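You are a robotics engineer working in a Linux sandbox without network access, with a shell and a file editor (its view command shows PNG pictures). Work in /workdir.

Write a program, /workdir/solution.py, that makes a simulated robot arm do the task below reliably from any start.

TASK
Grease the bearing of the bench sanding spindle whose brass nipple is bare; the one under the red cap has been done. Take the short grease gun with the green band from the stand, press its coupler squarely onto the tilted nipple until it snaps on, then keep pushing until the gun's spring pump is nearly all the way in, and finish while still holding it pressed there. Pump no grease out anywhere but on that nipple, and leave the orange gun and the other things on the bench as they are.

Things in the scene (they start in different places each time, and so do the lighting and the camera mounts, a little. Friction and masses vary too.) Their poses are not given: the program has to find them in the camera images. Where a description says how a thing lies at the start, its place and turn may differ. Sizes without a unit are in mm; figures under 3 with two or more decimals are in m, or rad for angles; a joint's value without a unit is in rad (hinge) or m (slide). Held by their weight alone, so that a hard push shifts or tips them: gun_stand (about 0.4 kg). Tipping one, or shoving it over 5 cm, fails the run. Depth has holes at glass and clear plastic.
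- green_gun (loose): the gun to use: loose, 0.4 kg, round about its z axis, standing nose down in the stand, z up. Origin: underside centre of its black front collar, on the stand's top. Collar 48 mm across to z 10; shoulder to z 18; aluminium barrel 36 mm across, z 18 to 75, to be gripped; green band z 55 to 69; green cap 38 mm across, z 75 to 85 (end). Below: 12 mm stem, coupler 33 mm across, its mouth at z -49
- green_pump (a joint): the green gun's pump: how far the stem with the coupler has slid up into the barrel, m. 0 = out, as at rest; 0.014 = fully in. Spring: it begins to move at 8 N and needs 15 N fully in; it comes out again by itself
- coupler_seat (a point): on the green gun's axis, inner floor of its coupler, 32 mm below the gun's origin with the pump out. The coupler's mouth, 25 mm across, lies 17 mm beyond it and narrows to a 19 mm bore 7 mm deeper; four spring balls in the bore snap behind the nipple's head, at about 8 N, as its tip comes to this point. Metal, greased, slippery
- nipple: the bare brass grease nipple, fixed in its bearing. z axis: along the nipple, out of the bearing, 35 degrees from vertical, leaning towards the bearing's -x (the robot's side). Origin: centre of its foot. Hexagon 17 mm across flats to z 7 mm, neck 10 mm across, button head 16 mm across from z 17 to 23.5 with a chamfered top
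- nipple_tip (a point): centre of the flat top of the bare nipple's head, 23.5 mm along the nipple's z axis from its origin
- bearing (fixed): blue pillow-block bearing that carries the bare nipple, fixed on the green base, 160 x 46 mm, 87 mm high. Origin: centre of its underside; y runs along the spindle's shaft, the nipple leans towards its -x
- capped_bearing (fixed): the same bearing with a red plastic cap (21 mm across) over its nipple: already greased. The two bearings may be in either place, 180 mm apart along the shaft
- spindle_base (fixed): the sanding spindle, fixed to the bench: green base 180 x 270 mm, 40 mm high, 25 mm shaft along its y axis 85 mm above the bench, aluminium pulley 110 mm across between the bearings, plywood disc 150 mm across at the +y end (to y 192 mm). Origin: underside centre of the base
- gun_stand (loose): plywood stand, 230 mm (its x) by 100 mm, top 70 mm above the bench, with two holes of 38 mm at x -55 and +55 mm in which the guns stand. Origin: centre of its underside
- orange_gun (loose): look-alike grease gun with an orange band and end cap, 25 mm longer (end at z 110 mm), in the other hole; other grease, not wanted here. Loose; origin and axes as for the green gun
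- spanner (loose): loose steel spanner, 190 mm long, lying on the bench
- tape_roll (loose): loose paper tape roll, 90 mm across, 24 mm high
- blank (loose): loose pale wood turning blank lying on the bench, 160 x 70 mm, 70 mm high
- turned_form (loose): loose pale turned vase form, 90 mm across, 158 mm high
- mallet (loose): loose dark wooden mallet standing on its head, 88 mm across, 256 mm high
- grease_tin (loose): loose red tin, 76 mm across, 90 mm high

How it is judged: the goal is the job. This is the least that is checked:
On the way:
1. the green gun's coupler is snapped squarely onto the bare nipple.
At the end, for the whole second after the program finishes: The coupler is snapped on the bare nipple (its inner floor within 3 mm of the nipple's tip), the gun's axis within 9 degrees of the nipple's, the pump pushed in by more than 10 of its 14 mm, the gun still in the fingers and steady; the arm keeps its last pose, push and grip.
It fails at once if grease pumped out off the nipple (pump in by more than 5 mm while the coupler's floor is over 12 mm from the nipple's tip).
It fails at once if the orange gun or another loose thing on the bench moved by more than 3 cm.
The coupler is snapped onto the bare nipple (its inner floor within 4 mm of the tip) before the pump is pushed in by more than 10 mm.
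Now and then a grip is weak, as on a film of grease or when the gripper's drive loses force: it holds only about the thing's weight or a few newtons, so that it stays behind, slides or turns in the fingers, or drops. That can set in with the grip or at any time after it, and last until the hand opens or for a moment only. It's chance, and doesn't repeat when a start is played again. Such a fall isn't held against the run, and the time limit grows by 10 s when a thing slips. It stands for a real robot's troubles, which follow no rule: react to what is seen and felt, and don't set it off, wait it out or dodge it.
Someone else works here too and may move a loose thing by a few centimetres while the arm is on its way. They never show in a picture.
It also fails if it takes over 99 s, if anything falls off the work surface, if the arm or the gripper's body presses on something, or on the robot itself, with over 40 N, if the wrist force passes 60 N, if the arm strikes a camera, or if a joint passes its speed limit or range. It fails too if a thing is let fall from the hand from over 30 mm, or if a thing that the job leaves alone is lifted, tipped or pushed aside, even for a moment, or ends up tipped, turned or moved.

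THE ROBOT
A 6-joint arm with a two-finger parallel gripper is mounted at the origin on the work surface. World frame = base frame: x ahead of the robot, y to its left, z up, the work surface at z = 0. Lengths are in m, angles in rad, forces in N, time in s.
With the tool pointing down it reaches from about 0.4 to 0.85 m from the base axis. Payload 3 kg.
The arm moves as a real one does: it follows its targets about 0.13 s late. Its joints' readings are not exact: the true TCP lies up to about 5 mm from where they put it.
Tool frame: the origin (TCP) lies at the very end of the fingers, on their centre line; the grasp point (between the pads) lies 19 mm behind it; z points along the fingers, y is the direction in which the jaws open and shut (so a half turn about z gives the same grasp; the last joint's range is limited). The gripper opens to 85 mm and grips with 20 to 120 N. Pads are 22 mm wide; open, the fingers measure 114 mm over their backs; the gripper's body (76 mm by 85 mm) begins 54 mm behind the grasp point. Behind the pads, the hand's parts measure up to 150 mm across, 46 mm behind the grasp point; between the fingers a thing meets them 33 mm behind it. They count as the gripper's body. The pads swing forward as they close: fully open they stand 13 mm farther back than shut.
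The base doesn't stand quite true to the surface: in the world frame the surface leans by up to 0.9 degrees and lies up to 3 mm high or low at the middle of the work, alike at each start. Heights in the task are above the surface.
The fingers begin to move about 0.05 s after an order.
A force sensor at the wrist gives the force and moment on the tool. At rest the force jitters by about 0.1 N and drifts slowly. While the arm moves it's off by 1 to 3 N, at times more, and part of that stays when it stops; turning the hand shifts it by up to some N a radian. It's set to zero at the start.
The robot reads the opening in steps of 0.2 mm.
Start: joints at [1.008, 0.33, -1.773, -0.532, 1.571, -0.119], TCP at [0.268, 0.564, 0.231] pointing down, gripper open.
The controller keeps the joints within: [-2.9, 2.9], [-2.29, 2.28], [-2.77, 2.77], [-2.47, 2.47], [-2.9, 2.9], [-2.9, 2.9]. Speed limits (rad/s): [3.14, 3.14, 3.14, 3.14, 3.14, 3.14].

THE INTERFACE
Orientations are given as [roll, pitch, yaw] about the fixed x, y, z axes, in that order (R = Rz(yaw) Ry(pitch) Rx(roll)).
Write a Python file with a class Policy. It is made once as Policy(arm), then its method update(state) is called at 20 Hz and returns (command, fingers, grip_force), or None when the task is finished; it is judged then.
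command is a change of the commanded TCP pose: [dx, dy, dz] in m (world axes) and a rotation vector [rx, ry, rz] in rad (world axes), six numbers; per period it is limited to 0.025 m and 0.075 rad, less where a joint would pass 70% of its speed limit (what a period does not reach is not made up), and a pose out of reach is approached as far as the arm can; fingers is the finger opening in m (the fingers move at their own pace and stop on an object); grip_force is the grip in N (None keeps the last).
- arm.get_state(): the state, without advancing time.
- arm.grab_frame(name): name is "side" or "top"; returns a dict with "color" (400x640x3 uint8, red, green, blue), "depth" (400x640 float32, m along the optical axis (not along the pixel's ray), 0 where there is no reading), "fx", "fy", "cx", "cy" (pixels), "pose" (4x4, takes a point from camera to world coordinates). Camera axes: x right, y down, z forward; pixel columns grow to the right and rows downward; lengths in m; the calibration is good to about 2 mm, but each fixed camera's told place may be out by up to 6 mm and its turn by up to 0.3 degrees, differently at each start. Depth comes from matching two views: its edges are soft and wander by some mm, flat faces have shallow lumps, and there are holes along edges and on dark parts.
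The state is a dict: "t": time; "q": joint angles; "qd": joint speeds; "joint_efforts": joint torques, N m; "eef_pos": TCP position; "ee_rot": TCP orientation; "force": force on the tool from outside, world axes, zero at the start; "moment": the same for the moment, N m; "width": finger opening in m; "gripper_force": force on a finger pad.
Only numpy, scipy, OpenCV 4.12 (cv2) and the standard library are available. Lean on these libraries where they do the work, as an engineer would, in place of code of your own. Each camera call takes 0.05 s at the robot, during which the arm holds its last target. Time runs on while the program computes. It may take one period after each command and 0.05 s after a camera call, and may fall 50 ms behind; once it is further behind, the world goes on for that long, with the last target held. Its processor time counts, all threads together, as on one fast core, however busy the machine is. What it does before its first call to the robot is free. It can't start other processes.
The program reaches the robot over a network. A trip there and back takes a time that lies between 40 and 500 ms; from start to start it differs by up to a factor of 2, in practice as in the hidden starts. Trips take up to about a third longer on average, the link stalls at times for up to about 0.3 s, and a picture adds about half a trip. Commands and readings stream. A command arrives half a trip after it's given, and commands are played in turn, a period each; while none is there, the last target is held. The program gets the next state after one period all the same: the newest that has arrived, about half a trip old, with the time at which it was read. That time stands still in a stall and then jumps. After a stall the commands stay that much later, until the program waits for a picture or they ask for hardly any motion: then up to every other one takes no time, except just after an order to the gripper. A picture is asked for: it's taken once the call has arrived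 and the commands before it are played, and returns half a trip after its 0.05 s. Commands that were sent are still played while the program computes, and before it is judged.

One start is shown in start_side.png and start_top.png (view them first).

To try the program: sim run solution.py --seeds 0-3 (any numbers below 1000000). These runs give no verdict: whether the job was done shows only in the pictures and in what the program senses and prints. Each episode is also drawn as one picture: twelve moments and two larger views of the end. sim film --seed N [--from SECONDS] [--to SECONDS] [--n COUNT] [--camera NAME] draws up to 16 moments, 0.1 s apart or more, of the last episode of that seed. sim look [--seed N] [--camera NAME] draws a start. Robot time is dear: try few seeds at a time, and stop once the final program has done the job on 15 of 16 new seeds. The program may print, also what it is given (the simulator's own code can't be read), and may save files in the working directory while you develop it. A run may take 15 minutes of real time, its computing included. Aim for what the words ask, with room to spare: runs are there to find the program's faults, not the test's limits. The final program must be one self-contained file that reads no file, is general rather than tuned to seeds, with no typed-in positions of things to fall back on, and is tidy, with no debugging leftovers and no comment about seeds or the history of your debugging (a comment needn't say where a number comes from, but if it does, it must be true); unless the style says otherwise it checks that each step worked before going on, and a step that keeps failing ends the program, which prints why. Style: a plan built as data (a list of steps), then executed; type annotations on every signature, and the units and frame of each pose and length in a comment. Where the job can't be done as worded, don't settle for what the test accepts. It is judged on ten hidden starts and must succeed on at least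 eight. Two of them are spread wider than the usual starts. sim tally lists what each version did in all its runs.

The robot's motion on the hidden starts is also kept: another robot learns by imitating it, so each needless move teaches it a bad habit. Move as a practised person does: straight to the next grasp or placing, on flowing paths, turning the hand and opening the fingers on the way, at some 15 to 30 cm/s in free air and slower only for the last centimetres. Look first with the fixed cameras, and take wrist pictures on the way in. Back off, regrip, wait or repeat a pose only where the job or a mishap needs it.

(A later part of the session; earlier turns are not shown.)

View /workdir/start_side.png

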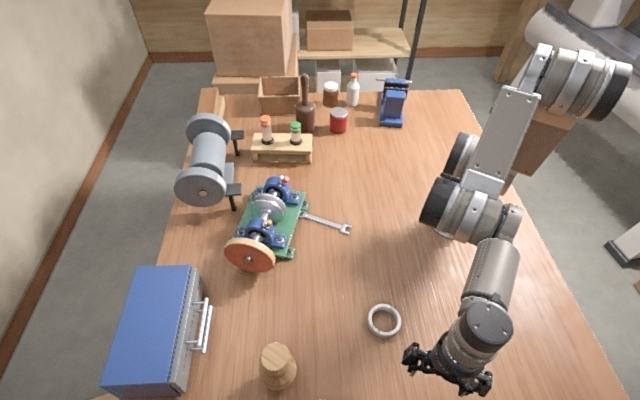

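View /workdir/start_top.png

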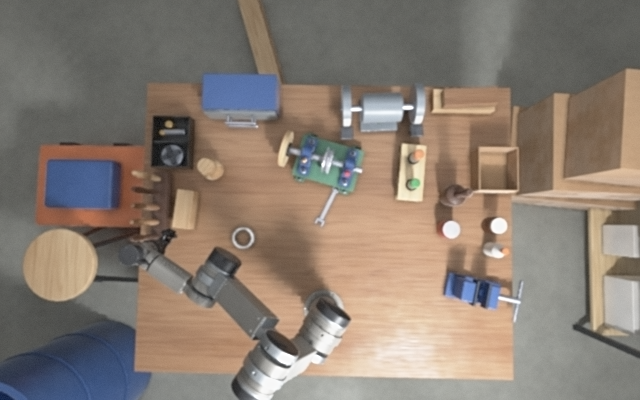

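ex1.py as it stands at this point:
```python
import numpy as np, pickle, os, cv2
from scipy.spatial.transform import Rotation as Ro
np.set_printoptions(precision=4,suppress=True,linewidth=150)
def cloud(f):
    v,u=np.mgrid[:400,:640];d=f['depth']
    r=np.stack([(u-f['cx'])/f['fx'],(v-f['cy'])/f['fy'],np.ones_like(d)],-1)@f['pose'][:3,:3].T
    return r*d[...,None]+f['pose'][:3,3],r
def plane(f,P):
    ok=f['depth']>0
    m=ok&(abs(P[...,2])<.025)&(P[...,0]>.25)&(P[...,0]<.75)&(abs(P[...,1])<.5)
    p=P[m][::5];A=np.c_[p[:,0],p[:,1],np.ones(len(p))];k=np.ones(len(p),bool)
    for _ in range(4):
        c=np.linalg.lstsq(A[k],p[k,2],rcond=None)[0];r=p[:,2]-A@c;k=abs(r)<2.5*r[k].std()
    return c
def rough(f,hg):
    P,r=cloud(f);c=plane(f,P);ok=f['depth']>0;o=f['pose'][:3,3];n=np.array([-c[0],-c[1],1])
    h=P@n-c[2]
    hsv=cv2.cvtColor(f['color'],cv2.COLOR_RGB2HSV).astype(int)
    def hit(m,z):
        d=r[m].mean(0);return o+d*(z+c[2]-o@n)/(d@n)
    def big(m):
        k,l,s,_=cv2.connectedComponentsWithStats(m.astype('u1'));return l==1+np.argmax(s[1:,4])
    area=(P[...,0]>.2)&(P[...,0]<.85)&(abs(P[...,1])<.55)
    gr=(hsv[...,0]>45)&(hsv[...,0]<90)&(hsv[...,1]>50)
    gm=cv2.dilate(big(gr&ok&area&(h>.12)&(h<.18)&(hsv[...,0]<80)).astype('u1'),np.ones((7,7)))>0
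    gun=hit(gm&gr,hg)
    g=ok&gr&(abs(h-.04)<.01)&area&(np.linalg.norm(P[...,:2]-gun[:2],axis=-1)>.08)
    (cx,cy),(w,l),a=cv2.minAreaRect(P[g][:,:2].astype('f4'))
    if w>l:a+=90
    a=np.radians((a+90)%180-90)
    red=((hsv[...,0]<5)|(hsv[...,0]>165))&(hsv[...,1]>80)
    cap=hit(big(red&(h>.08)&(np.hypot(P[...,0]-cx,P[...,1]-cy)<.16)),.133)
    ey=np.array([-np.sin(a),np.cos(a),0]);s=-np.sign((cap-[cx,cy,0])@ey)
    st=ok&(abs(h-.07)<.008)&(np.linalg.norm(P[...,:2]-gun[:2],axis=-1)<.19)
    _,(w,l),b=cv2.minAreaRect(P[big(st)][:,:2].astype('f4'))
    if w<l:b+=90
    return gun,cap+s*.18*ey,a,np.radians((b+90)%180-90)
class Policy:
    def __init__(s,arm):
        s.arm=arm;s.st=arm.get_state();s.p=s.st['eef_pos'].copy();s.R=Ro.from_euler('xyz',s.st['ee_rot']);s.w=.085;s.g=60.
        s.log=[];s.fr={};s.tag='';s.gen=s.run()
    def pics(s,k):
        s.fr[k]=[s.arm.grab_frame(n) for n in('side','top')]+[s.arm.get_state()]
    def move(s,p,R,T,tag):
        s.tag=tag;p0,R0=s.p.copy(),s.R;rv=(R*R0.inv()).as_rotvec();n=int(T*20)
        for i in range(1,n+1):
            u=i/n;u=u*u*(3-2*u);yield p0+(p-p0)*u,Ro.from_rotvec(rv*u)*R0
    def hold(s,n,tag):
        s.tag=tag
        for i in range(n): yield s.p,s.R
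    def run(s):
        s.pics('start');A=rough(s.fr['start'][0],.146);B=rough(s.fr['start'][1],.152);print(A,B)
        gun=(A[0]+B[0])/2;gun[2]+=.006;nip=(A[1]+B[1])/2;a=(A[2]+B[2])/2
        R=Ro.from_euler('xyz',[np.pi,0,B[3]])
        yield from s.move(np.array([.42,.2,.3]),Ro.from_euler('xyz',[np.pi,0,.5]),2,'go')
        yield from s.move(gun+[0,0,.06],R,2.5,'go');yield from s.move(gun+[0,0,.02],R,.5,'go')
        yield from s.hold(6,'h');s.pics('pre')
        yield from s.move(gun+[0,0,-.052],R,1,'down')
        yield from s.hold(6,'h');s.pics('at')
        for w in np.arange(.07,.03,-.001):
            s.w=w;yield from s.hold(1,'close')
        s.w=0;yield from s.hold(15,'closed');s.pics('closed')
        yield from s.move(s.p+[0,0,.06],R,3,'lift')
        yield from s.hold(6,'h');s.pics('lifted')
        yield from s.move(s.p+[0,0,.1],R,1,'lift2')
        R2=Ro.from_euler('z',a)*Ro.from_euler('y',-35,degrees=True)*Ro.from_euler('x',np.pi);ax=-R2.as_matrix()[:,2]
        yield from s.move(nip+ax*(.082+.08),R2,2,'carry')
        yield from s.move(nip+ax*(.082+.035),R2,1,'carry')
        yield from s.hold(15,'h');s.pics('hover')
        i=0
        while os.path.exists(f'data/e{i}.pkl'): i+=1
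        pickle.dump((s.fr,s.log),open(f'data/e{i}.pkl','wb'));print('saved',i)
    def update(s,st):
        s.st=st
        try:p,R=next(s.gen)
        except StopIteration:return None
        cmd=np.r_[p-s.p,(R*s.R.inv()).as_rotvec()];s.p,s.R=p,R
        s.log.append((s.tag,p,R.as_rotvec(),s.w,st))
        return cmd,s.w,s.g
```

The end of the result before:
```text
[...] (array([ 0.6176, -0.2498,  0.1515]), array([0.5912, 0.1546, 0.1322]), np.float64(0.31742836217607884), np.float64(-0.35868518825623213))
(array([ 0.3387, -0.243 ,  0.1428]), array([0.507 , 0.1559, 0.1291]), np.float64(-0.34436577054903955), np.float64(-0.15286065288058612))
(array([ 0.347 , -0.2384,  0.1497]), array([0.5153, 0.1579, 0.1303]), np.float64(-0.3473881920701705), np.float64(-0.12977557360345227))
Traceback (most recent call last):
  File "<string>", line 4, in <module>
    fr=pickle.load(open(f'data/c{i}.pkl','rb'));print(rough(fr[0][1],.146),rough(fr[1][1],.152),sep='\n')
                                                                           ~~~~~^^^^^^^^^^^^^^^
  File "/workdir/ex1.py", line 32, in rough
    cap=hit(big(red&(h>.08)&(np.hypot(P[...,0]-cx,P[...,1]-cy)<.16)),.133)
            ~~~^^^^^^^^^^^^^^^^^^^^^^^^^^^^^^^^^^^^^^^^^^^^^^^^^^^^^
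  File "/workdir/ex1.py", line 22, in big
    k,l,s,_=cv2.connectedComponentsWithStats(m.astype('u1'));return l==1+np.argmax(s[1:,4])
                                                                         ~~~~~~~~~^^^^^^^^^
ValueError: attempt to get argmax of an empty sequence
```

```bash
cd /workdir; sed -i 's/hsv\[...,0\]>165))&(hsv\[...,1\]>80)/hsv[...,0]>155))\&(hsv[...,1]>55)/' ex1.py; sim run ex1.py --seeds 0-0
```

```text
seed 0: ran (27.46 s, 0.12 s of it while the program computed)
  peaks (forces smoothed over 0.04 s; joint_speed as a share of its limit): {'wrist_N': 12.35, 'joint_speed': 0.41}
  printed:
    (array([ 0.3387, -0.243 ,  0.1428]), array([0.5076, 0.1563, 0.1291]), np.float64(-0.34436577054903955), np.float64(-0.15286065288058612)) (array([ 0.3472, -0.2385,  0.1501]), array([0.5124, 0.1572, 0.1306]), np.float64(-0.3570878242344026), np.float64(-0.15057632645557067))
    saved 0
seed 0 drawn, picture: /workdir/pics/film_5_0.png
1 run
```

View /workdir/pics/film_5_0.png

```bash
cd /workdir; cat > v4.py <<'E'
import sys
from ex1 import *
fr,log=pickle.load(open(f'data/e{sys.argv[1]}.pkl','rb'))
def pr(f,p):
    c=(p-f['pose'][:3,3])@f['pose'][:3,:3];return int(c[0]/c[2]*f['fx']+f['cx']),int(c[1]/c[2]*f['fy']+f['cy'])
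rows=[[],[]]
for k in ['pre','at','lifted','hover']:
    for j in (0,1):
        f=fr[k][j];u,v=pr(f,fr[k][2]['eef_pos'])
        rows[j].append(cv2.resize(f['color'][v-45:v+45,u-40:u+40,::-1],None,fx=6,fy=6,interpolation=cv2.INTER_CUBIC))
cv2.imwrite('pics/a.png',np.vstack([np.hstack(r) for r in rows]))
for i,(tag,p,rv,w,st) in enumerate(log):
    if tag in('go','carry','lift2','down') and i%5: continue
    if tag=='h' and i%3: continue
    print(tag,round(st['t'],2),p*1000,((st['eef_pos']-p)*1000).round(1),st['force'].round(2),st['moment'].round(3),round(w,4),round(st['width'],4),round(st['gripper_force'],1))
print(st['q'])
E
python3 v4.py 0 | tr -s ' '
```

View /workdir/pics/a.png

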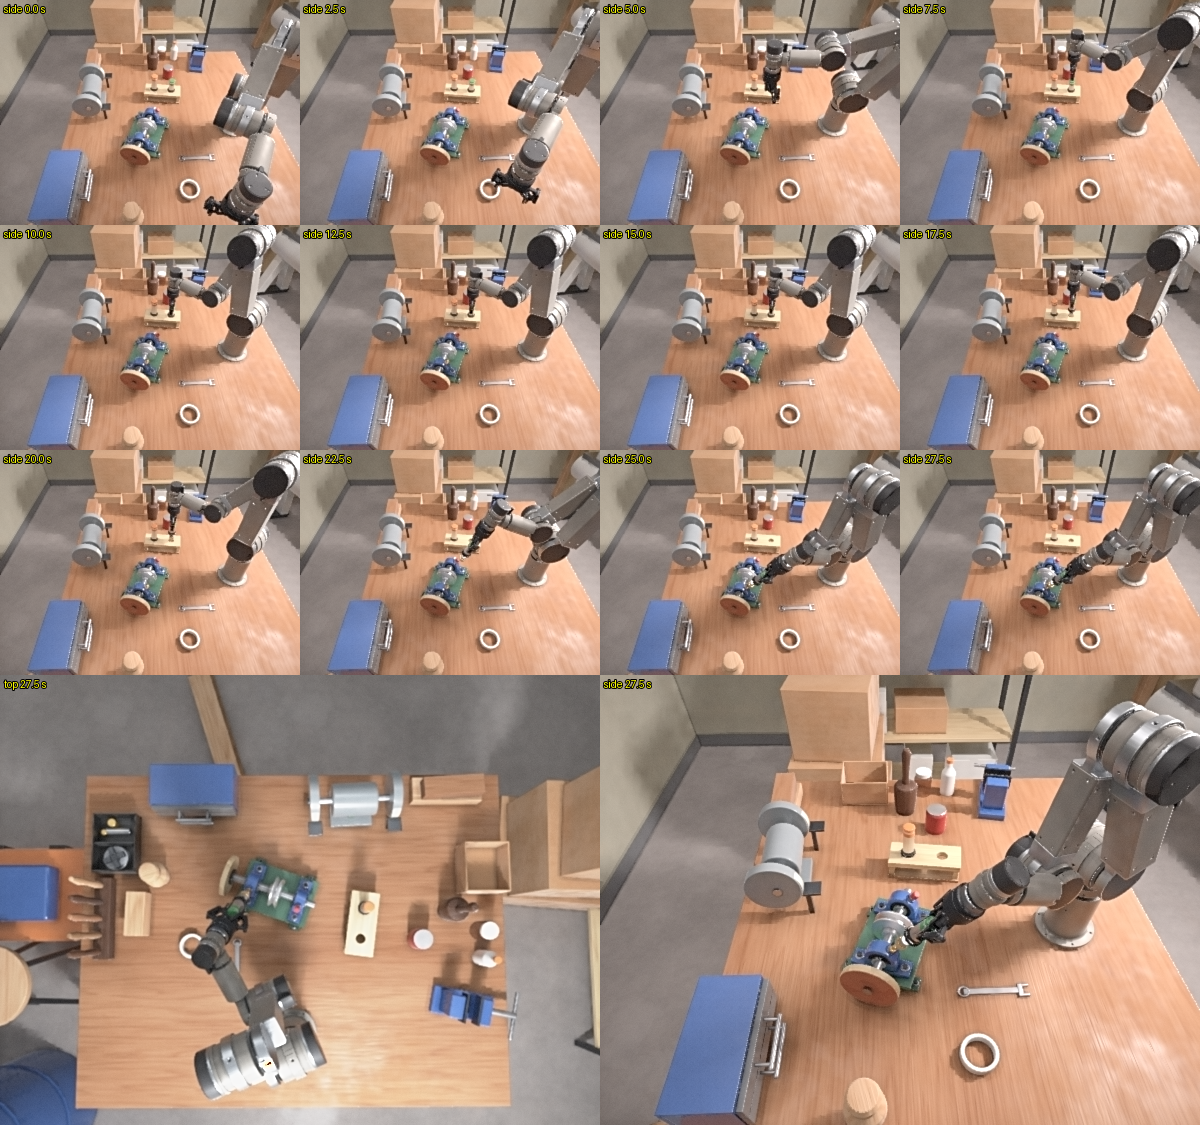

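```text
go 0.0 [268.6587 563.525 230.8857] [-0.3 0.7 -0.1] [0. 0. 0.] [-0. -0. 0.] 0.085 0.0854 0.0
go 1.57 [277.5902 542.0716 234.9645] [-9.2 22.1 -4.2] [0.16 0.13 0.04] [ 0.003 -0.001 -0.003] 0.085 0.0854 0.0
go 1.78 [296.4717 496.7177 243.5873] [-28.1 67.5 -12.9] [-0.39 0.02 -0.16] [ 0.004 0.004 -0.003] 0.085 0.0854 0.0
go 2.1 [321.7497 435.9993 255.1312] [-51.3 120.8 -22. ] [-0.42 0.62 0.25] [0.04 0.019 0.002] 0.085 0.085 0.0
go 2.33 [349.8706 368.4523 267.9734] [-66.1 157.4 -29.6] [0.24 0.99 0.19] [ 0.021 -0.001 -0. ] 0.085 0.085 0.0
go 2.55 [377.2808 302.6124 280.4911] [-72.8 178.5 -31.4] [ 0.2 0.19 -0.25] [ 0.007 -0.003 -0.003] 0.085 0.085 0.0
go 2.8 [400.4267 247.0155 291.0613] [-69. 171.2 -29.3] [ 1.72 -0.05 -1.07] [-0.01 -0.025 -0.007] 0.085 0.085 0.0
go 3.05 [415.7546 210.1975 298.0612] [-56. 140.3 -23.5] [ 1.13 -1.32 0.97] [-0.022 -0.048 -0.012] 0.085 0.085 0.0
go 3.29 [419.9088 199.4781 299.8963] [-34.6 89.5 -13.7] [ 1.95 -0.98 -0.27] [-0.038 -0.053 -0.012] 0.085 0.085 0.0
go 3.62 [416.938 182.4814 296.5205] [-8.5 47.9 -0.6] [ 1.57 -0.81 -0.63] [-0.016 -0.06 -0.011] 0.085 0.085 0.0
go 3.79 [410.454 145.3848 289.1524] [ 4. 64.9 7.2] [ 2.27 -1.76 0.19] [-0.06 -0.081 -0.018] 0.085 0.085 0.0
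go 4.11 [401.3814 93.4778 278.8427] [ 18.9 103. 22.6] [ 2.34 -0.72 -0.12] [-0.014 -0.062 -0.017] 0.085 0.085 0.0
go 4.36 [390.6446 32.0498 266.642 ] [ 24.3 140.5 28.7] [ 2.17 -0.82 -0.52] [-0.018 -0.074 -0.018] 0.085 0.085 0.0
go 4.54 [379.1682 -33.6098 253.6008] [ 30.4 176.9 35.5] [ 2.85 -0.32 -0.38] [-0.026 -0.078 -0.016] 0.085 0.085 0.0
go 4.8 [367.8767 -98.2114 240.7698] [ 32.6 189. 37.9] [ 2.31 -1.64 -0.5 ] [-0.027 -0.082 -0.022] 0.085 0.085 0.0
go 5.09 [ 357.6947 -156.4658 229.1994] [ 30.4 175.9 35.3] [ 2.3 -1.66 -1.01] [-0.058 -0.096 -0.028] 0.085 0.085 0.0
go 5.32 [ 349.5466 -203.0833 219.9403] [ 28.3 163.7 32.8] [ 3.3 -2.5 -1.43] [-0.068 -0.099 -0.03 ] 0.085 0.085 0.0
go 5.6 [ 344.3569 -232.7747 214.043 ] [ 21.2 121.3 27.5] [ 2.78 -2.7 0.4 ] [-0.083 -0.1 -0.03 ] 0.085 0.085 0.0
go 5.84 [ 342.9566 -240.7865 211.3317] [12.9 75.2 19.4] [ 3.74 -3.81 -0.26] [-0.108 -0.114 -0.039] 0.085 0.085 0.0
go 6.01 [ 342.9566 -240.7865 186.5317] [ 5.8 45.8 35.6] [ 3.25 -2.8 0.6 ] [-0.114 -0.104 -0.045] 0.085 0.085 0.0
h 6.39 [ 342.9566 -240.7865 172.4517] [-0.5 4.1 40.7] [ 3.13 -3.92 -0.05] [-0.133 -0.102 -0.041] 0.085 0.085 0.0
h 6.61 [ 342.9566 -240.7865 172.4517] [ 2.2 -2.1 37.6] [ 3.26 -3.57 0.93] [-0.125 -0.118 -0.04 ] 0.085 0.085 0.0
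down 8.28 [ 342.9566 -240.7865 161.2017] [ 0.1 0.3 11.8] [ 3.46 -3.26 -0.13] [-0.108 -0.108 -0.039] 0.085 0.085 0.0
down 8.53 [ 342.9566 -240.7865 136.4517] [ 0.1 0.3 36.5] [ 3.26 -3.24 0.09] [-0.113 -0.117 -0.047] 0.085 0.085 0.0
down 8.77 [ 342.9566 -240.7865 111.7017] [ 0.1 0.3 57.4] [ 3.74 -3.33 0.18] [-0.11 -0.106 -0.046] 0.085 0.085 0.0
down 9.02 [ 342.9566 -240.7865 100.4517] [ 0.1 0.2 51.7] [ 3.09 -3.46 0.62] [-0.11 -0.101 -0.038] 0.085 0.085 0.0
h 9.07 [ 342.9566 -240.7865 100.4517] [ 0.1 0.2 46. ] [ 3.11 -3.76 0.38] [-0.108 -0.114 -0.035] 0.085 0.085 0.0
h 9.2 [ 342.9566 -240.7865 100.4517] [ 0.1 0.3 35.8] [ 3.28 -3.82 0. ] [-0.107 -0.1 -0.039] 0.085 0.085 0.0
close 9.32 [ 342.9566 -240.7865 100.4517] [ 0.1 0.2 25. ] [ 3.28 -3.48 -0.28] [-0.108 -0.106 -0.044] 0.07 0.085 0.0
close 10.78 [ 342.9566 -240.7865 100.4517] [0.1 0.3 0.6] [ 3.28 -3.4 0.08] [-0.112 -0.103 -0.046] 0.069 0.085 0.0
close 10.81 [ 342.9566 -240.7865 100.4517] [0.1 0.3 0.6] [ 3.16 -3.51 0.22] [-0.116 -0.103 -0.043] 0.068 0.085 0.0
close 10.86 [ 342.9566 -240.7865 100.4517] [0.1 0.3 0.6] [ 3.29 -3.52 0.18] [-0.118 -0.101 -0.044] 0.067 0.085 0.0
close 10.91 [ 342.9566 -240.7865 100.4517] [0.1 0.3 0.6] [ 3.44 -3.48 0.13] [-0.104 -0.102 -0.045] 0.066 0.085 0.0
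close 10.93 [ 342.9566 -240.7865 100.4517] [0.1 0.3 0.6] [ 3.3 -3.61 0.01] [-0.109 -0.105 -0.041] 0.065 0.085 0.0
close 10.98 [ 342.9566 -240.7865 100.4517] [0.1 0.3 0.5] [ 3.35 -3.46 0.15] [-0.117 -0.109 -0.039] 0.064 0.085 0.0
close 11.03 [ 342.9566 -240.7865 100.4517] [0.1 0.3 0.6] [ 3.09 -3.58 0.18] [-0.117 -0.101 -0.047] 0.063 0.085 0.0
close 11.09 [ 342.9566 -240.7865 100.4517] [0.1 0.3 0.5] [ 3.2 -3.3 0.21] [-0.111 -0.104 -0.04 ] 0.062 0.085 0.0
close 11.14 [ 342.9566 -240.7865 100.4517] [0.1 0.3 0.5] [ 2.94 -3.67 0.23] [-0.112 -0.108 -0.043] 0.061 0.085 0.0
close 11.19 [ 342.9566 -240.7865 100.4517] [0. 0.3 0.5] [ 3.13 -3.43 0.21] [-0.109 -0.106 -0.037] 0.06 0.085 0.0
close 11.22 [ 342.9566 -240.7865 100.4517] [0.1 0.3 0.5] [ 3. -3.34 -0.22] [-0.113 -0.103 -0.046] 0.059 0.085 0.0
close 11.25 [ 342.9566 -240.7865 100.4517] [0.1 0.3 0.6] [ 3.26 -3.62 -0.01] [-0.12 -0.109 -0.042] 0.058 0.0844 0.0
close 11.3 [ 342.9566 -240.7865 100.4517] [0.1 0.3 0.6] [ 3.23 -3.51 0.17] [-0.105 -0.108 -0.041] 0.057 0.0783 0.0
close 11.35 [ 342.9566 -240.7865 100.4517] [0.1 0.3 0.6] [ 3.19 -3.49 0.09] [-0.115 -0.108 -0.043] 0.056 0.0716 0.0
close 11.46 [ 342.9566 -240.7865 100.4517] [0.1 0.3 0.6] [ 3.41 -3.55 0.25] [-0.113 -0.107 -0.043] 0.055 0.0663 0.0
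close 11.53 [ 342.9566 -240.7865 100.4517] [0.1 0.3 0.5] [ 3.03 -3.58 0.47] [-0.108 -0.101 -0.042] 0.054 0.0651 0.0
close 11.58 [ 342.9566 -240.7865 100.4517] [0.1 0.3 0.6] [ 3.24 -3.61 0.08] [-0.113 -0.099 -0.046] 0.053 0.064 0.0
close 11.63 [ 342.9566 -240.7865 100.4517] [0.1 0.3 0.6] [ 3.03 -3.62 0.36] [-0.117 -0.105 -0.038] 0.052 0.063 0.0
close 11.67 [ 342.9566 -240.7865 100.4517] [0.1 0.3 0.6] [ 3. -3.67 0.13] [-0.113 -0.102 -0.04 ] 0.051 0.0623 0.0
close 11.72 [ 342.9566 -240.7865 100.4517] [0.1 0.3 0.6] [ 3.06 -3.49 0.02] [-0.117 -0.111 -0.045] 0.05 0.0615 0.0
close 11.77 [ 342.9566 -240.7865 100.4517] [0.1 0.3 0.5] [ 3.17 -3.6 -0.04] [-0.114 -0.101 -0.046] 0.049 0.0605 0.0
close 11.82 [ 342.9566 -240.7865 100.4517] [0.1 0.3 0.6] [ 3.34 -3.46 0.33] [-0.107 -0.101 -0.043] 0.048 0.0594 0.0
close 11.88 [ 342.9566 -240.7865 100.4517] [0. 0.3 0.5] [ 3.09 -3.61 0.06] [-0.12 -0.103 -0.045] 0.047 0.0583 0.0
close 11.93 [ 342.9566 -240.7865 100.4517] [0.1 0.3 0.5] [ 2.9 -3.57 0.18] [-0.109 -0.108 -0.044] 0.046 0.0573 0.0
close 11.97 [ 342.9566 -240.7865 100.4517] [0.1 0.3 0.5] [ 3.23 -3.75 -0.01] [-0.113 -0.109 -0.038] 0.045 0.0563 0.0
close 12.03 [ 342.9566 -240.7865 100.4517] [0.1 0.3 0.5] [ 3.07 -3.58 -0.05] [-0.115 -0.108 -0.045] 0.044 0.0554 0.0
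close 12.07 [ 342.9566 -240.7865 100.4517] [0.1 0.3 0.5] [ 3.16 -3.31 0.08] [-0.112 -0.109 -0.043] 0.043 0.0542 0.0
close 12.12 [ 342.9566 -240.7865 100.4517] [0.1 0.3 0.6] [ 3.37 -3.44 -0.07] [-0.117 -0.109 -0.041] 0.042 0.0537 0.0
close 12.17 [ 342.9566 -240.7865 100.4517] [0.1 0.3 0.5] [ 3.15 -3.52 0.03] [-0.114 -0.107 -0.043] 0.041 0.0525 0.0
close 12.22 [ 342.9566 -240.7865 100.4517] [0. 0.3 0.5] [ 3.01 -3.3 0.02] [-0.116 -0.11 -0.045] 0.04 0.0516 0.0
close 12.28 [ 342.9566 -240.7865 100.4517] [0.1 0.3 0.5] [ 3.26 -3.7 -0.01] [-0.112 -0.109 -0.043] 0.039 0.0502 0.0
close 12.32 [ 342.9566 -240.7865 100.4517] [0.1 0.3 0.5] [ 3.11 -3.41 0.04] [-0.109 -0.107 -0.047] 0.038 0.0493 0.0
close 12.38 [ 342.9566 -240.7865 100.4517] [0.1 0.3 0.5] [ 3.14 -3.33 -0.21] [-0.109 -0.107 -0.044] 0.037 0.0483 0.0
close 12.43 [ 342.9566 -240.7865 100.4517] [0.1 0.3 0.6] [ 3.33 -3.28 -0.22] [-0.11 -0.11 -0.04] 0.036 0.0474 0.0
close 12.47 [ 342.9566 -240.7865 100.4517] [0.1 0.3 0.5] [ 3.04 -3.38 0.33] [-0.113 -0.107 -0.04 ] 0.035 0.0464 0.0
close 12.53 [ 342.9566 -240.7865 100.4517] [0.1 0.3 0.5] [ 3.14 -3.47 -0.03] [-0.112 -0.106 -0.047] 0.034 0.0453 0.0
close 12.57 [ 342.9566 -240.7865 100.4517] [0. 0.3 0.5] [ 3.21 -3.52 0.28] [-0.115 -0.112 -0.045] 0.033 0.0443 0.0
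close 12.62 [ 342.9566 -240.7865 100.4517] [0. 0.3 0.5] [ 3.25 -3.5 0.12] [-0.119 -0.105 -0.038] 0.032 0.0434 0.0
close 12.65 [ 342.9566 -240.7865 100.4517] [0.1 0.3 0.6] [ 3.28 -3.45 0.23] [-0.115 -0.106 -0.042] 0.031 0.043 0.0
close 12.7 [ 342.9566 -240.7865 100.4517] [0.1 0.3 0.5] [ 3.34 -3.36 0.06] [-0.116 -0.107 -0.043] 0.03 0.042 0.0
closed 12.75 [ 342.9566 -240.7865 100.4517] [0.1 0.3 0.5] [ 3.05 -3.55 0.24] [-0.11 -0.099 -0.037] 0 0.0411 0.0
closed 12.8 [ 342.9566 -240.7865 100.4517] [0.1 0.3 0.6] [ 3.17 -3.32 0.27] [-0.113 -0.109 -0.046] 0 0.0401 0.0
closed 12.85 [ 342.9566 -240.7865 100.4517] [0. 0.3 0.5] [ 3.08 -3.5 0.15] [-0.11 -0.105 -0.044] 0 0.039 0.0
closed 12.9 [ 342.9566 -240.7865 100.4517] [0.1 0.3 0.5] [ 3.26 -3.26 0.28] [-0.119 -0.107 -0.043] 0 0.038 0.0
closed 12.97 [ 342.9566 -240.7865 100.4517] [0.1 0.3 0.5] [ 3.21 -3.34 0.01] [-0.112 -0.107 -0.046] 0 0.0363 0.0
closed 13.03 [ 342.9566 -240.7865 100.4517] [0.1 0.2 0.6] [ 2.11 -6.65 7.27] [-0.691 0.194 -0.051] 0 0.0355 18.6
closed 13.07 [ 342.9566 -240.7865 100.4517] [0.1 0.2 0.7] [ 0.06 -3.89 12.1 ] [-0.255 0.605 -0.049] 0 0.0351 45.2
closed 13.13 [ 342.9566 -240.7865 100.4517] [0.2 0.2 0.8] [-2.35 -1.56 11.85] [ 0.149 0.929 -0.051] 0 0.0348 58.5
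closed 13.18 [ 342.9566 -240.7865 100.4517] [0.2 0.2 0.8] [-1.97 -1.61 11.16] [ 0.159 0.907 -0.06 ] 0 0.0348 58.5
closed 13.22 [ 342.9566 -240.7865 100.4517] [0.2 0.1 0.7] [-2.08 -1.95 11.28] [ 0.163 0.901 -0.059] 0 0.0348 58.5
closed 13.26 [ 342.9566 -240.7865 100.4517] [0.2 0.1 0.8] [-1.73 -1.8 11.19] [ 0.161 0.901 -0.055] 0 0.0348 58.5
closed 13.31 [ 342.9566 -240.7865 100.4517] [0.2 0.1 0.8] [-1.82 -1.67 11.21] [ 0.161 0.902 -0.054] 0 0.0348 58.5
closed 13.36 [ 342.9566 -240.7865 100.4517] [0.2 0.1 0.8] [-2.01 -1.56 11.18] [ 0.157 0.902 -0.06 ] 0 0.0348 58.5
closed 13.38 [ 342.9566 -240.7865 100.4517] [0.2 0.1 0.8] [-1.72 -1.76 11.17] [ 0.161 0.906 -0.061] 0 0.0348 58.5
closed 13.42 [ 342.9566 -240.7865 100.4517] [0.2 0.2 0.8] [-1.96 -1.72 11.2 ] [ 0.161 0.908 -0.06 ] 0 0.0348 58.5
lift 13.47 [ 342.9566 -240.7865 100.5012] [0.2 0.1 0.7] [-1.82 -1.57 11.04] [ 0.155 0.903 -0.057] 0 0.0348 58.5
lift 14.97 [ 342.9566 -240.7865 100.6473] [0.2 0.2 0.6] [-1.89 -1.71 11.22] [ 0.156 0.905 -0.054] 0 0.0348 58.5
lift 15.03 [ 342.9566 -240.7865 100.8867] [0.2 0.1 0.3] [-1.99 -1.84 11.29] [ 0.156 0.906 -0.054] 0 0.0348 58.5
lift 15.07 [ 342.9566 -240.7865 101.2162] [ 0.2 0.1 -0. ] [-1.9 -1.77 11.27] [ 0.162 0.914 -0.059] 0 0.0348 58.5
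lift 15.12 [ 342.9566 -240.7865 101.6323] [ 0.2 0.2 -0.4] [-2. -1.7 11.27] [ 0.161 0.903 -0.065] 0 0.0348 58.5
lift 15.18 [ 342.9566 -240.7865 102.1317] [ 0.2 0.1 -0.9] [-1.89 -1.69 11.4 ] [ 0.159 0.909 -0.056] 0 0.0348 58.5
lift 15.22 [ 342.9566 -240.7865 102.7112] [ 0.2 0.2 -1.5] [-2.01 -1.67 11.5 ] [ 0.159 0.906 -0.063] 0 0.0348 58.5
lift 15.28 [ 342.9566 -240.7865 103.3673] [ 0.2 0.2 -2.2] [-1.79 -1.65 11.23] [ 0.162 0.902 -0.059] 0 0.0348 58.5
lift 15.33 [ 342.9566 -240.7865 104.0967] [ 0.2 0.1 -2.9] [-1.82 -1.66 11.24] [ 0.156 0.906 -0.056] 0 0.0348 58.5
lift 15.38 [ 342.9566 -240.7865 104.8962] [ 0.2 0.1 -3.7] [-2.07 -1.78 11.11] [ 0.162 0.91 -0.062] 0 0.0348 58.5
lift 15.42 [ 342.9566 -240.7865 105.7623] [ 0.2 0.2 -4.6] [-2.32 -1.8 11.19] [ 0.156 0.901 -0.059] 0 0.0348 58.5
lift 15.47 [ 342.9566 -240.7865 106.6917] [ 0.2 0.1 -5.5] [-1.82 -1.84 11.18] [ 0.164 0.904 -0.052] 0 0.0348 58.5
lift 15.52 [ 342.9566 -240.7865 107.6812] [ 0.2 0.2 -6.5] [-2.07 -1.96 11.26] [ 0.164 0.903 -0.059] 0 0.0348 58.5
lift 15.56 [ 342.9566 -240.7865 108.7273] [ 0.2 0.2 -7.5] [-2.04 -1.93 11.34] [ 0.16 0.908 -0.057] 0 0.0348 58.5
lift 15.61 [ 342.9566 -240.7865 109.8267] [ 0.2 0.2 -8.6] [-2.15 -1.84 11.12] [ 0.162 0.909 -0.063] 0 0.0348 58.5
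lift 15.66 [ 342.9566 -240.7865 110.9762] [ 0.2 0.1 -9.8] [-1.87 -1.73 10.97] [ 0.162 0.911 -0.058] 0 0.0348 58.5
lift 15.72 [ 342.9566 -240.7865 112.1723] [ 0.2 0.1 -10.9] [-2.02 -1.86 11.24] [ 0.16 0.903 -0.06 ] 0 0.0348 58.5
lift 15.78 [ 342.9566 -240.7865 113.4117] [ 0.2 0.1 -12.2] [-2.03 -1.74 11.01] [ 0.162 0.902 -0.057] 0 0.0348 58.5
lift 15.82 [ 342.9566 -240.7865 114.6912] [ 0.1 0.2 -13.4] [ 0.36 -4.45 3.91] [-0.379 0.471 -0.058] 0 0.0348 59.2
lift 15.87 [ 342.9566 -240.7865 116.0073] [ -0.1 0.5 -14.7] [ 4.62 -5.03 -0.54] [-0.551 -0.378 -0.017] 0 0.0348 59.7
lift 15.92 [ 342.9566 -240.7865 117.3567] [ -0.6 1. -16. ] [ 3.81 -3.89 -3.55] [-0.233 -0.23 -0.035] 0 0.0348 59.9
lift 15.96 [ 342.9566 -240.7865 118.7362] [ -1. 1.4 -17.2] [ 3.22 -3.26 -4.72] [-0.105 -0.124 -0.041] 0 0.0348 60.1
lift 16.01 [ 342.9566 -240.7865 120.1423] [ -1.3 1.7 -17.9] [ 3.06 -3.24 -4.19] [-0.113 -0.12 -0.047] 0 0.0348 60.1
lift 16.06 [ 342.9566 -240.7865 121.5717] [ -1.6 2. -18.4] [ 3.62 -3.6 -4.34] [-0.123 -0.127 -0.045] 0 0.0348 60.1
lift 16.1 [ 342.9566 -240.7865 123.0212] [ -1.8 2.2 -19.1] [ 3.67 -3.33 -4.17] [-0.12 -0.127 -0.038] 0 0.0348 60.1
lift 16.1 [ 342.9566 -240.7865 124.4873] [ -1.8 2.2 -20.6] [ 3.67 -3.33 -4.17] [-0.12 -0.127 -0.038] 0 0.0348 60.1
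lift 16.12 [ 342.9566 -240.7865 125.9667] [ -2. 2.3 -21.8] [ 3.47 -3.39 -4.3 ] [-0.128 -0.129 -0.044] 0 0.0348 60.1
lift 16.17 [ 342.9566 -240.7865 127.4562] [ -2.1 2.5 -22.3] [ 2.8 -3.43 -4.69] [-0.106 -0.085 -0.043] 0 0.0348 60.1
lift 16.22 [ 342.9566 -240.7865 128.9523] [ -1.6 2. -22.2] [ 3.28 -3.59 -4.38] [-0.123 -0.127 -0.041] 0 0.0348 60.1
lift 16.29 [ 342.9566 -240.7865 130.4517] [ -1.1 1.4 -21.4] [ 3.36 -3.76 -4.29] [-0.126 -0.128 -0.034] 0 0.0348 60.1
lift 16.34 [ 342.9566 -240.7865 131.9512] [ -0.8 1.2 -21.4] [ 3.43 -3.7 -4.45] [-0.122 -0.126 -0.043] 0 0.0348 60.1
lift 16.39 [ 342.9566 -240.7865 133.4473] [ -0.6 1. -21.5] [ 2.88 -3.75 -4.19] [-0.122 -0.127 -0.044] 0 0.0348 60.1
lift 16.52 [ 342.9566 -240.7865 134.9367] [ -0.2 0.6 -19.1] [ 3.21 -3.03 -4.16] [-0.118 -0.12 -0.037] 0 0.0348 60.1
lift 16.54 [ 342.9566 -240.7865 136.4162] [ -0.3 0.6 -20.2] [ 3.04 -3.41 -4.5 ] [-0.119 -0.127 -0.037] 0 0.0348 60.1
lift 16.59 [ 342.9566 -240.7865 137.8823] [ -0.2 0.6 -20.2] [ 3.04 -3.57 -4.65] [-0.116 -0.119 -0.042] 0 0.0348 60.1
lift 16.64 [ 342.9566 -240.7865 139.3317] [ -0.1 0.5 -20.2] [ 3.21 -3.18 -4.23] [-0.116 -0.116 -0.041] 0 0.0348 60.1
lift 16.7 [ 342.9566 -240.7865 140.7612] [ -0.1 0.5 -19.9] [ 3.04 -3.21 -4.51] [-0.116 -0.123 -0.042] 0 0.0348 60.1
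lift 16.75 [ 342.9566 -240.7865 142.1673] [ -0.1 0.3 -19.9] [ 2.92 -3.23 -4.32] [-0.127 -0.107 -0.044] 0 0.0348 60.1
lift 16.8 [ 342.9566 -240.7865 143.5467] [ -0.2 0.2 -19.8] [ 3.44 -3.3 -4.23] [-0.123 -0.119 -0.044] 0 0.0348 60.1
lift 16.85 [ 342.9566 -240.7865 144.8962] [ -0.2 0.2 -19.7] [ 3.33 -3.37 -4.2 ] [-0.116 -0.122 -0.04 ] 0 0.0348 60.1
lift 16.9 [ 342.9566 -240.7865 146.2123] [ -0.2 0.2 -19.5] [ 3.75 -3.26 -4.29] [-0.122 -0.125 -0.039] 0 0.0348 60.1
lift 16.95 [ 342.9566 -240.7865 147.4917] [ -0.2 0.1 -19.3] [ 3.38 -3.73 -4.42] [-0.123 -0.121 -0.041] 0 0.0348 60.1
lift 17.0 [ 342.9566 -240.7865 148.7312] [ -0.2 0.2 -19. ] [ 3.22 -3.57 -4.3 ] [-0.128 -0.12 -0.041] 0 0.0348 60.1
lift 17.05 [ 342.9566 -240.7865 149.9273] [ -0.2 0.1 -18.7] [ 3.46 -3.74 -4.17] [-0.113 -0.121 -0.037] 0 0.0348 60.1
lift 17.1 [ 342.9566 -240.7865 151.0767] [ -0.2 0.2 -18.3] [ 3.56 -3.16 -4. ] [-0.113 -0.117 -0.035] 0 0.0348 60.1
lift 17.18 [ 342.9566 -240.7865 152.1762] [ -0.2 0.1 -17. ] [ 2.99 -3.32 -4.34] [-0.117 -0.121 -0.042] 0 0.0348 60.1
lift 17.23 [ 342.9566 -240.7865 153.2223] [ -0.1 0.1 -16.5] [ 3.28 -3.76 -4.24] [-0.116 -0.118 -0.037] 0 0.0348 60.1
lift 17.28 [ 342.9566 -240.7865 154.2117] [ -0.1 0.1 -16. ] [ 3.2 -3.22 -4.31] [-0.116 -0.113 -0.04 ] 0 0.0348 60.1
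lift 17.33 [ 342.9566 -240.7865 155.1412] [ -0.2 0.1 -15.5] [ 3.22 -3.38 -4.58] [-0.11 -0.121 -0.042] 0 0.0348 60.1
lift 17.38 [ 342.9566 -240.7865 156.0073] [ -0.1 0.1 -15. ] [ 3.37 -3.65 -4.55] [-0.118 -0.121 -0.04 ] 0 0.0348 60.1
lift 17.43 [ 342.9566 -240.7865 156.8067] [ -0.1 0.1 -14.4] [ 3.13 -3.62 -4.82] [-0.115 -0.114 -0.044] 0 0.0348 60.1
lift 17.48 [ 342.9566 -240.7865 157.5362] [ -0.2 0.2 -13.7] [ 3.37 -3.34 -4.88] [-0.119 -0.119 -0.045] 0 0.0348 60.1
lift 17.53 [ 342.9566 -240.7865 158.1923] [ -0.1 0.2 -13. ] [ 3.36 -3.26 -5.17] [-0.125 -0.117 -0.041] 0 0.0348 60.1
lift 17.54 [ 342.9566 -240.7865 158.7717] [ -0.1 0.1 -13.3] [ 3.29 -3.29 -4.51] [-0.121 -0.119 -0.046] 0 0.0348 60.1
lift 17.59 [ 342.9566 -240.7865 159.2712] [ -0.1 0.2 -12.6] [ 3.23 -3.12 -4.66] [-0.113 -0.115 -0.047] 0 0.0348 60.1
lift 17.64 [ 342.9566 -240.7865 159.6873] [ -0.1 0.1 -11.7] [ 3.49 -3.2 -4.64] [-0.114 -0.119 -0.038] 0 0.0348 60.1
lift 17.73 [ 342.9566 -240.7865 160.0167] [-0.1 0.1 -9.8] [ 3.01 -3.15 -4.63] [-0.108 -0.116 -0.038] 0 0.0348 60.1
lift 17.78 [ 342.9566 -240.7865 160.2562] [-0.1 0.1 -8.9] [ 3.07 -3.42 -4.38] [-0.118 -0.114 -0.04 ] 0 0.0348 60.1
lift 17.83 [ 342.9566 -240.7865 160.4023] [-0.1 0.1 -7.9] [ 3.12 -3.12 -4.39] [-0.109 -0.115 -0.041] 0 0.0348 60.1
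lift 17.88 [ 342.9566 -240.7865 160.4517] [-0.2 0.1 -7.1] [ 3.32 -3.18 -4.59] [-0.115 -0.12 -0.039] 0 0.0348 60.1
h 17.98 [ 342.9566 -240.7865 160.4517] [-0.1 0.1 -5.1] [ 3.03 -3.01 -4.06] [-0.11 -0.122 -0.042] 0 0.0348 60.1
h 18.12 [ 342.9566 -240.7865 160.4517] [-0.1 0.1 -2.8] [ 3.41 -3.2 -4.33] [-0.112 -0.127 -0.047] 0 0.0348 60.1
lift2 19.7 [ 342.9566 -240.7865 163.2517] [-0.1 0.1 -2.3] [ 3.37 -3.44 -4.69] [-0.113 -0.119 -0.043] 0 0.0348 60.1
lift2 19.99 [ 342.9566 -240.7865 188.6267] [ -0.1 0.1 -27.7] [ 3.47 -3.4 -4.37] [-0.116 -0.126 -0.036] 0 0.0348 60.1
lift2 20.25 [ 342.9566 -240.7865 225.2517] [ -0.2 0.2 -63.8] [ 3.25 -3.26 -4.91] [-0.092 -0.126 -0.042] 0 0.0348 60.1
lift2 20.48 [ 342.9566 -240.7865 254.3767] [ 0.1 0.3 -78. ] [ 2.81 -3.48 -4.7 ] [-0.113 -0.129 -0.039] 0 0.0348 60.1
carry 20.73 [ 343.535 -237.6728 260.4668] [ -0.4 -2.9 -57.2] [ 2.58 -3.17 -5.68] [-0.106 -0.113 -0.043] 0 0.0348 60.1
carry 20.96 [ 349.4311 -205.9327 260.6204] [ -6.2 -34.7 -26.3] [ 3.49 -3.71 -4.05] [-0.115 -0.122 -0.045] 0 0.0348 60.1
carry 21.23 [ 360.1887 -148.0222 260.9007] [-17.1 -92.5 -2.4] [ 3.98 -3.74 -3.64] [-0.114 -0.126 -0.047] 0 0.0348 60.1
carry 21.48 [373.9381 -74.0067 261.2589] [ -29. -155.7 1.4] [ 2.7 -4.29 -4.7 ] [-0.174 -0.045 -0.046] 0 0.0348 60.1
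carry 21.71 [388.8093 6.0481 261.6464] [ -36.6 -198.6 0.7] [ 2.87 -4.47 -4.42] [-0.149 -0.006 -0.053] 0 0.0348 60.1
carry 21.98 [402.9325 82.0767 262.0143] [ -37.1 -204.9 0.6] [ 2.56 -4.33 -3.54] [-0.091 0.142 -0.061] 0 0.0348 60.1
carry 22.15 [414.4381 144.0135 262.3141] [ -38.2 -215. 0.6] [ 3.25 -3.88 -5.27] [-0.042 0.276 -0.073] 0 0.0348 60.1
carry 22.5 [421.4561 181.793 262.4969] [ -24.3 -142. 3.7] [ 2.74 -3.27 -2.29] [ 0.136 0.436 -0.054] 0 0.0348 60.2
carry 22.64 [423.4138 188.4295 261.4981] [ -22.1 -120.5 4.5] [ 2.15 -5.42 -2.16] [-0.035 0.519 -0.146] 0 0.0348 60.3
carry 22.97 [429.5646 186.1792 252.1444] [-17.7 -45.2 10.4] [ 1.63 -3.39 -2.82] [ 0.196 0.617 -0.07 ] 0 0.0348 60.3
carry 23.24 [438.4423 182.9313 238.6438] [-19.2 -1.2 24.1] [ 2.32 -3.24 -2.05] [ 0.284 0.718 -0.052] 0 0.0348 60.3
carry 23.48 [445.5021 180.3484 227.9077] [-22.6 8.1 33.7] [ 2.76 -4.35 -1.88] [ 0.204 0.708 -0.11 ] 0 0.0348 60.3
h 23.73 [446.9747 179.8097 225.6684] [-18.7 9. 27. ] [ 2.49 -3.91 -1.65] [ 0.214 0.722 -0.102] 0 0.0348 60.3
h 23.85 [446.9747 179.8097 225.6684] [-14.2 6.9 20.8] [ 3.05 -3.54 -1.81] [ 0.215 0.722 -0.099] 0 0.0348 60.3
h 24.06 [446.9747 179.8097 225.6684] [-7.1 4.3 10. ] [ 2.67 -3.82 -2.63] [ 0.206 0.726 -0.102] 0 0.0348 60.3
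h 24.06 [446.9747 179.8097 225.6684] [-7.1 4.3 10. ] [ 2.67 -3.82 -2.63] [ 0.206 0.726 -0.102] 0 0.0348 60.3
h 24.38 [446.9747 179.8097 225.6684] [-0.6 0.9 0.9] [ 2.77 -3.94 -2.21] [ 0.206 0.709 -0.106] 0 0.0348 60.3
[ 0.4195 0.3393 -2.6104 -1.846 1.1584 0.6702]
```

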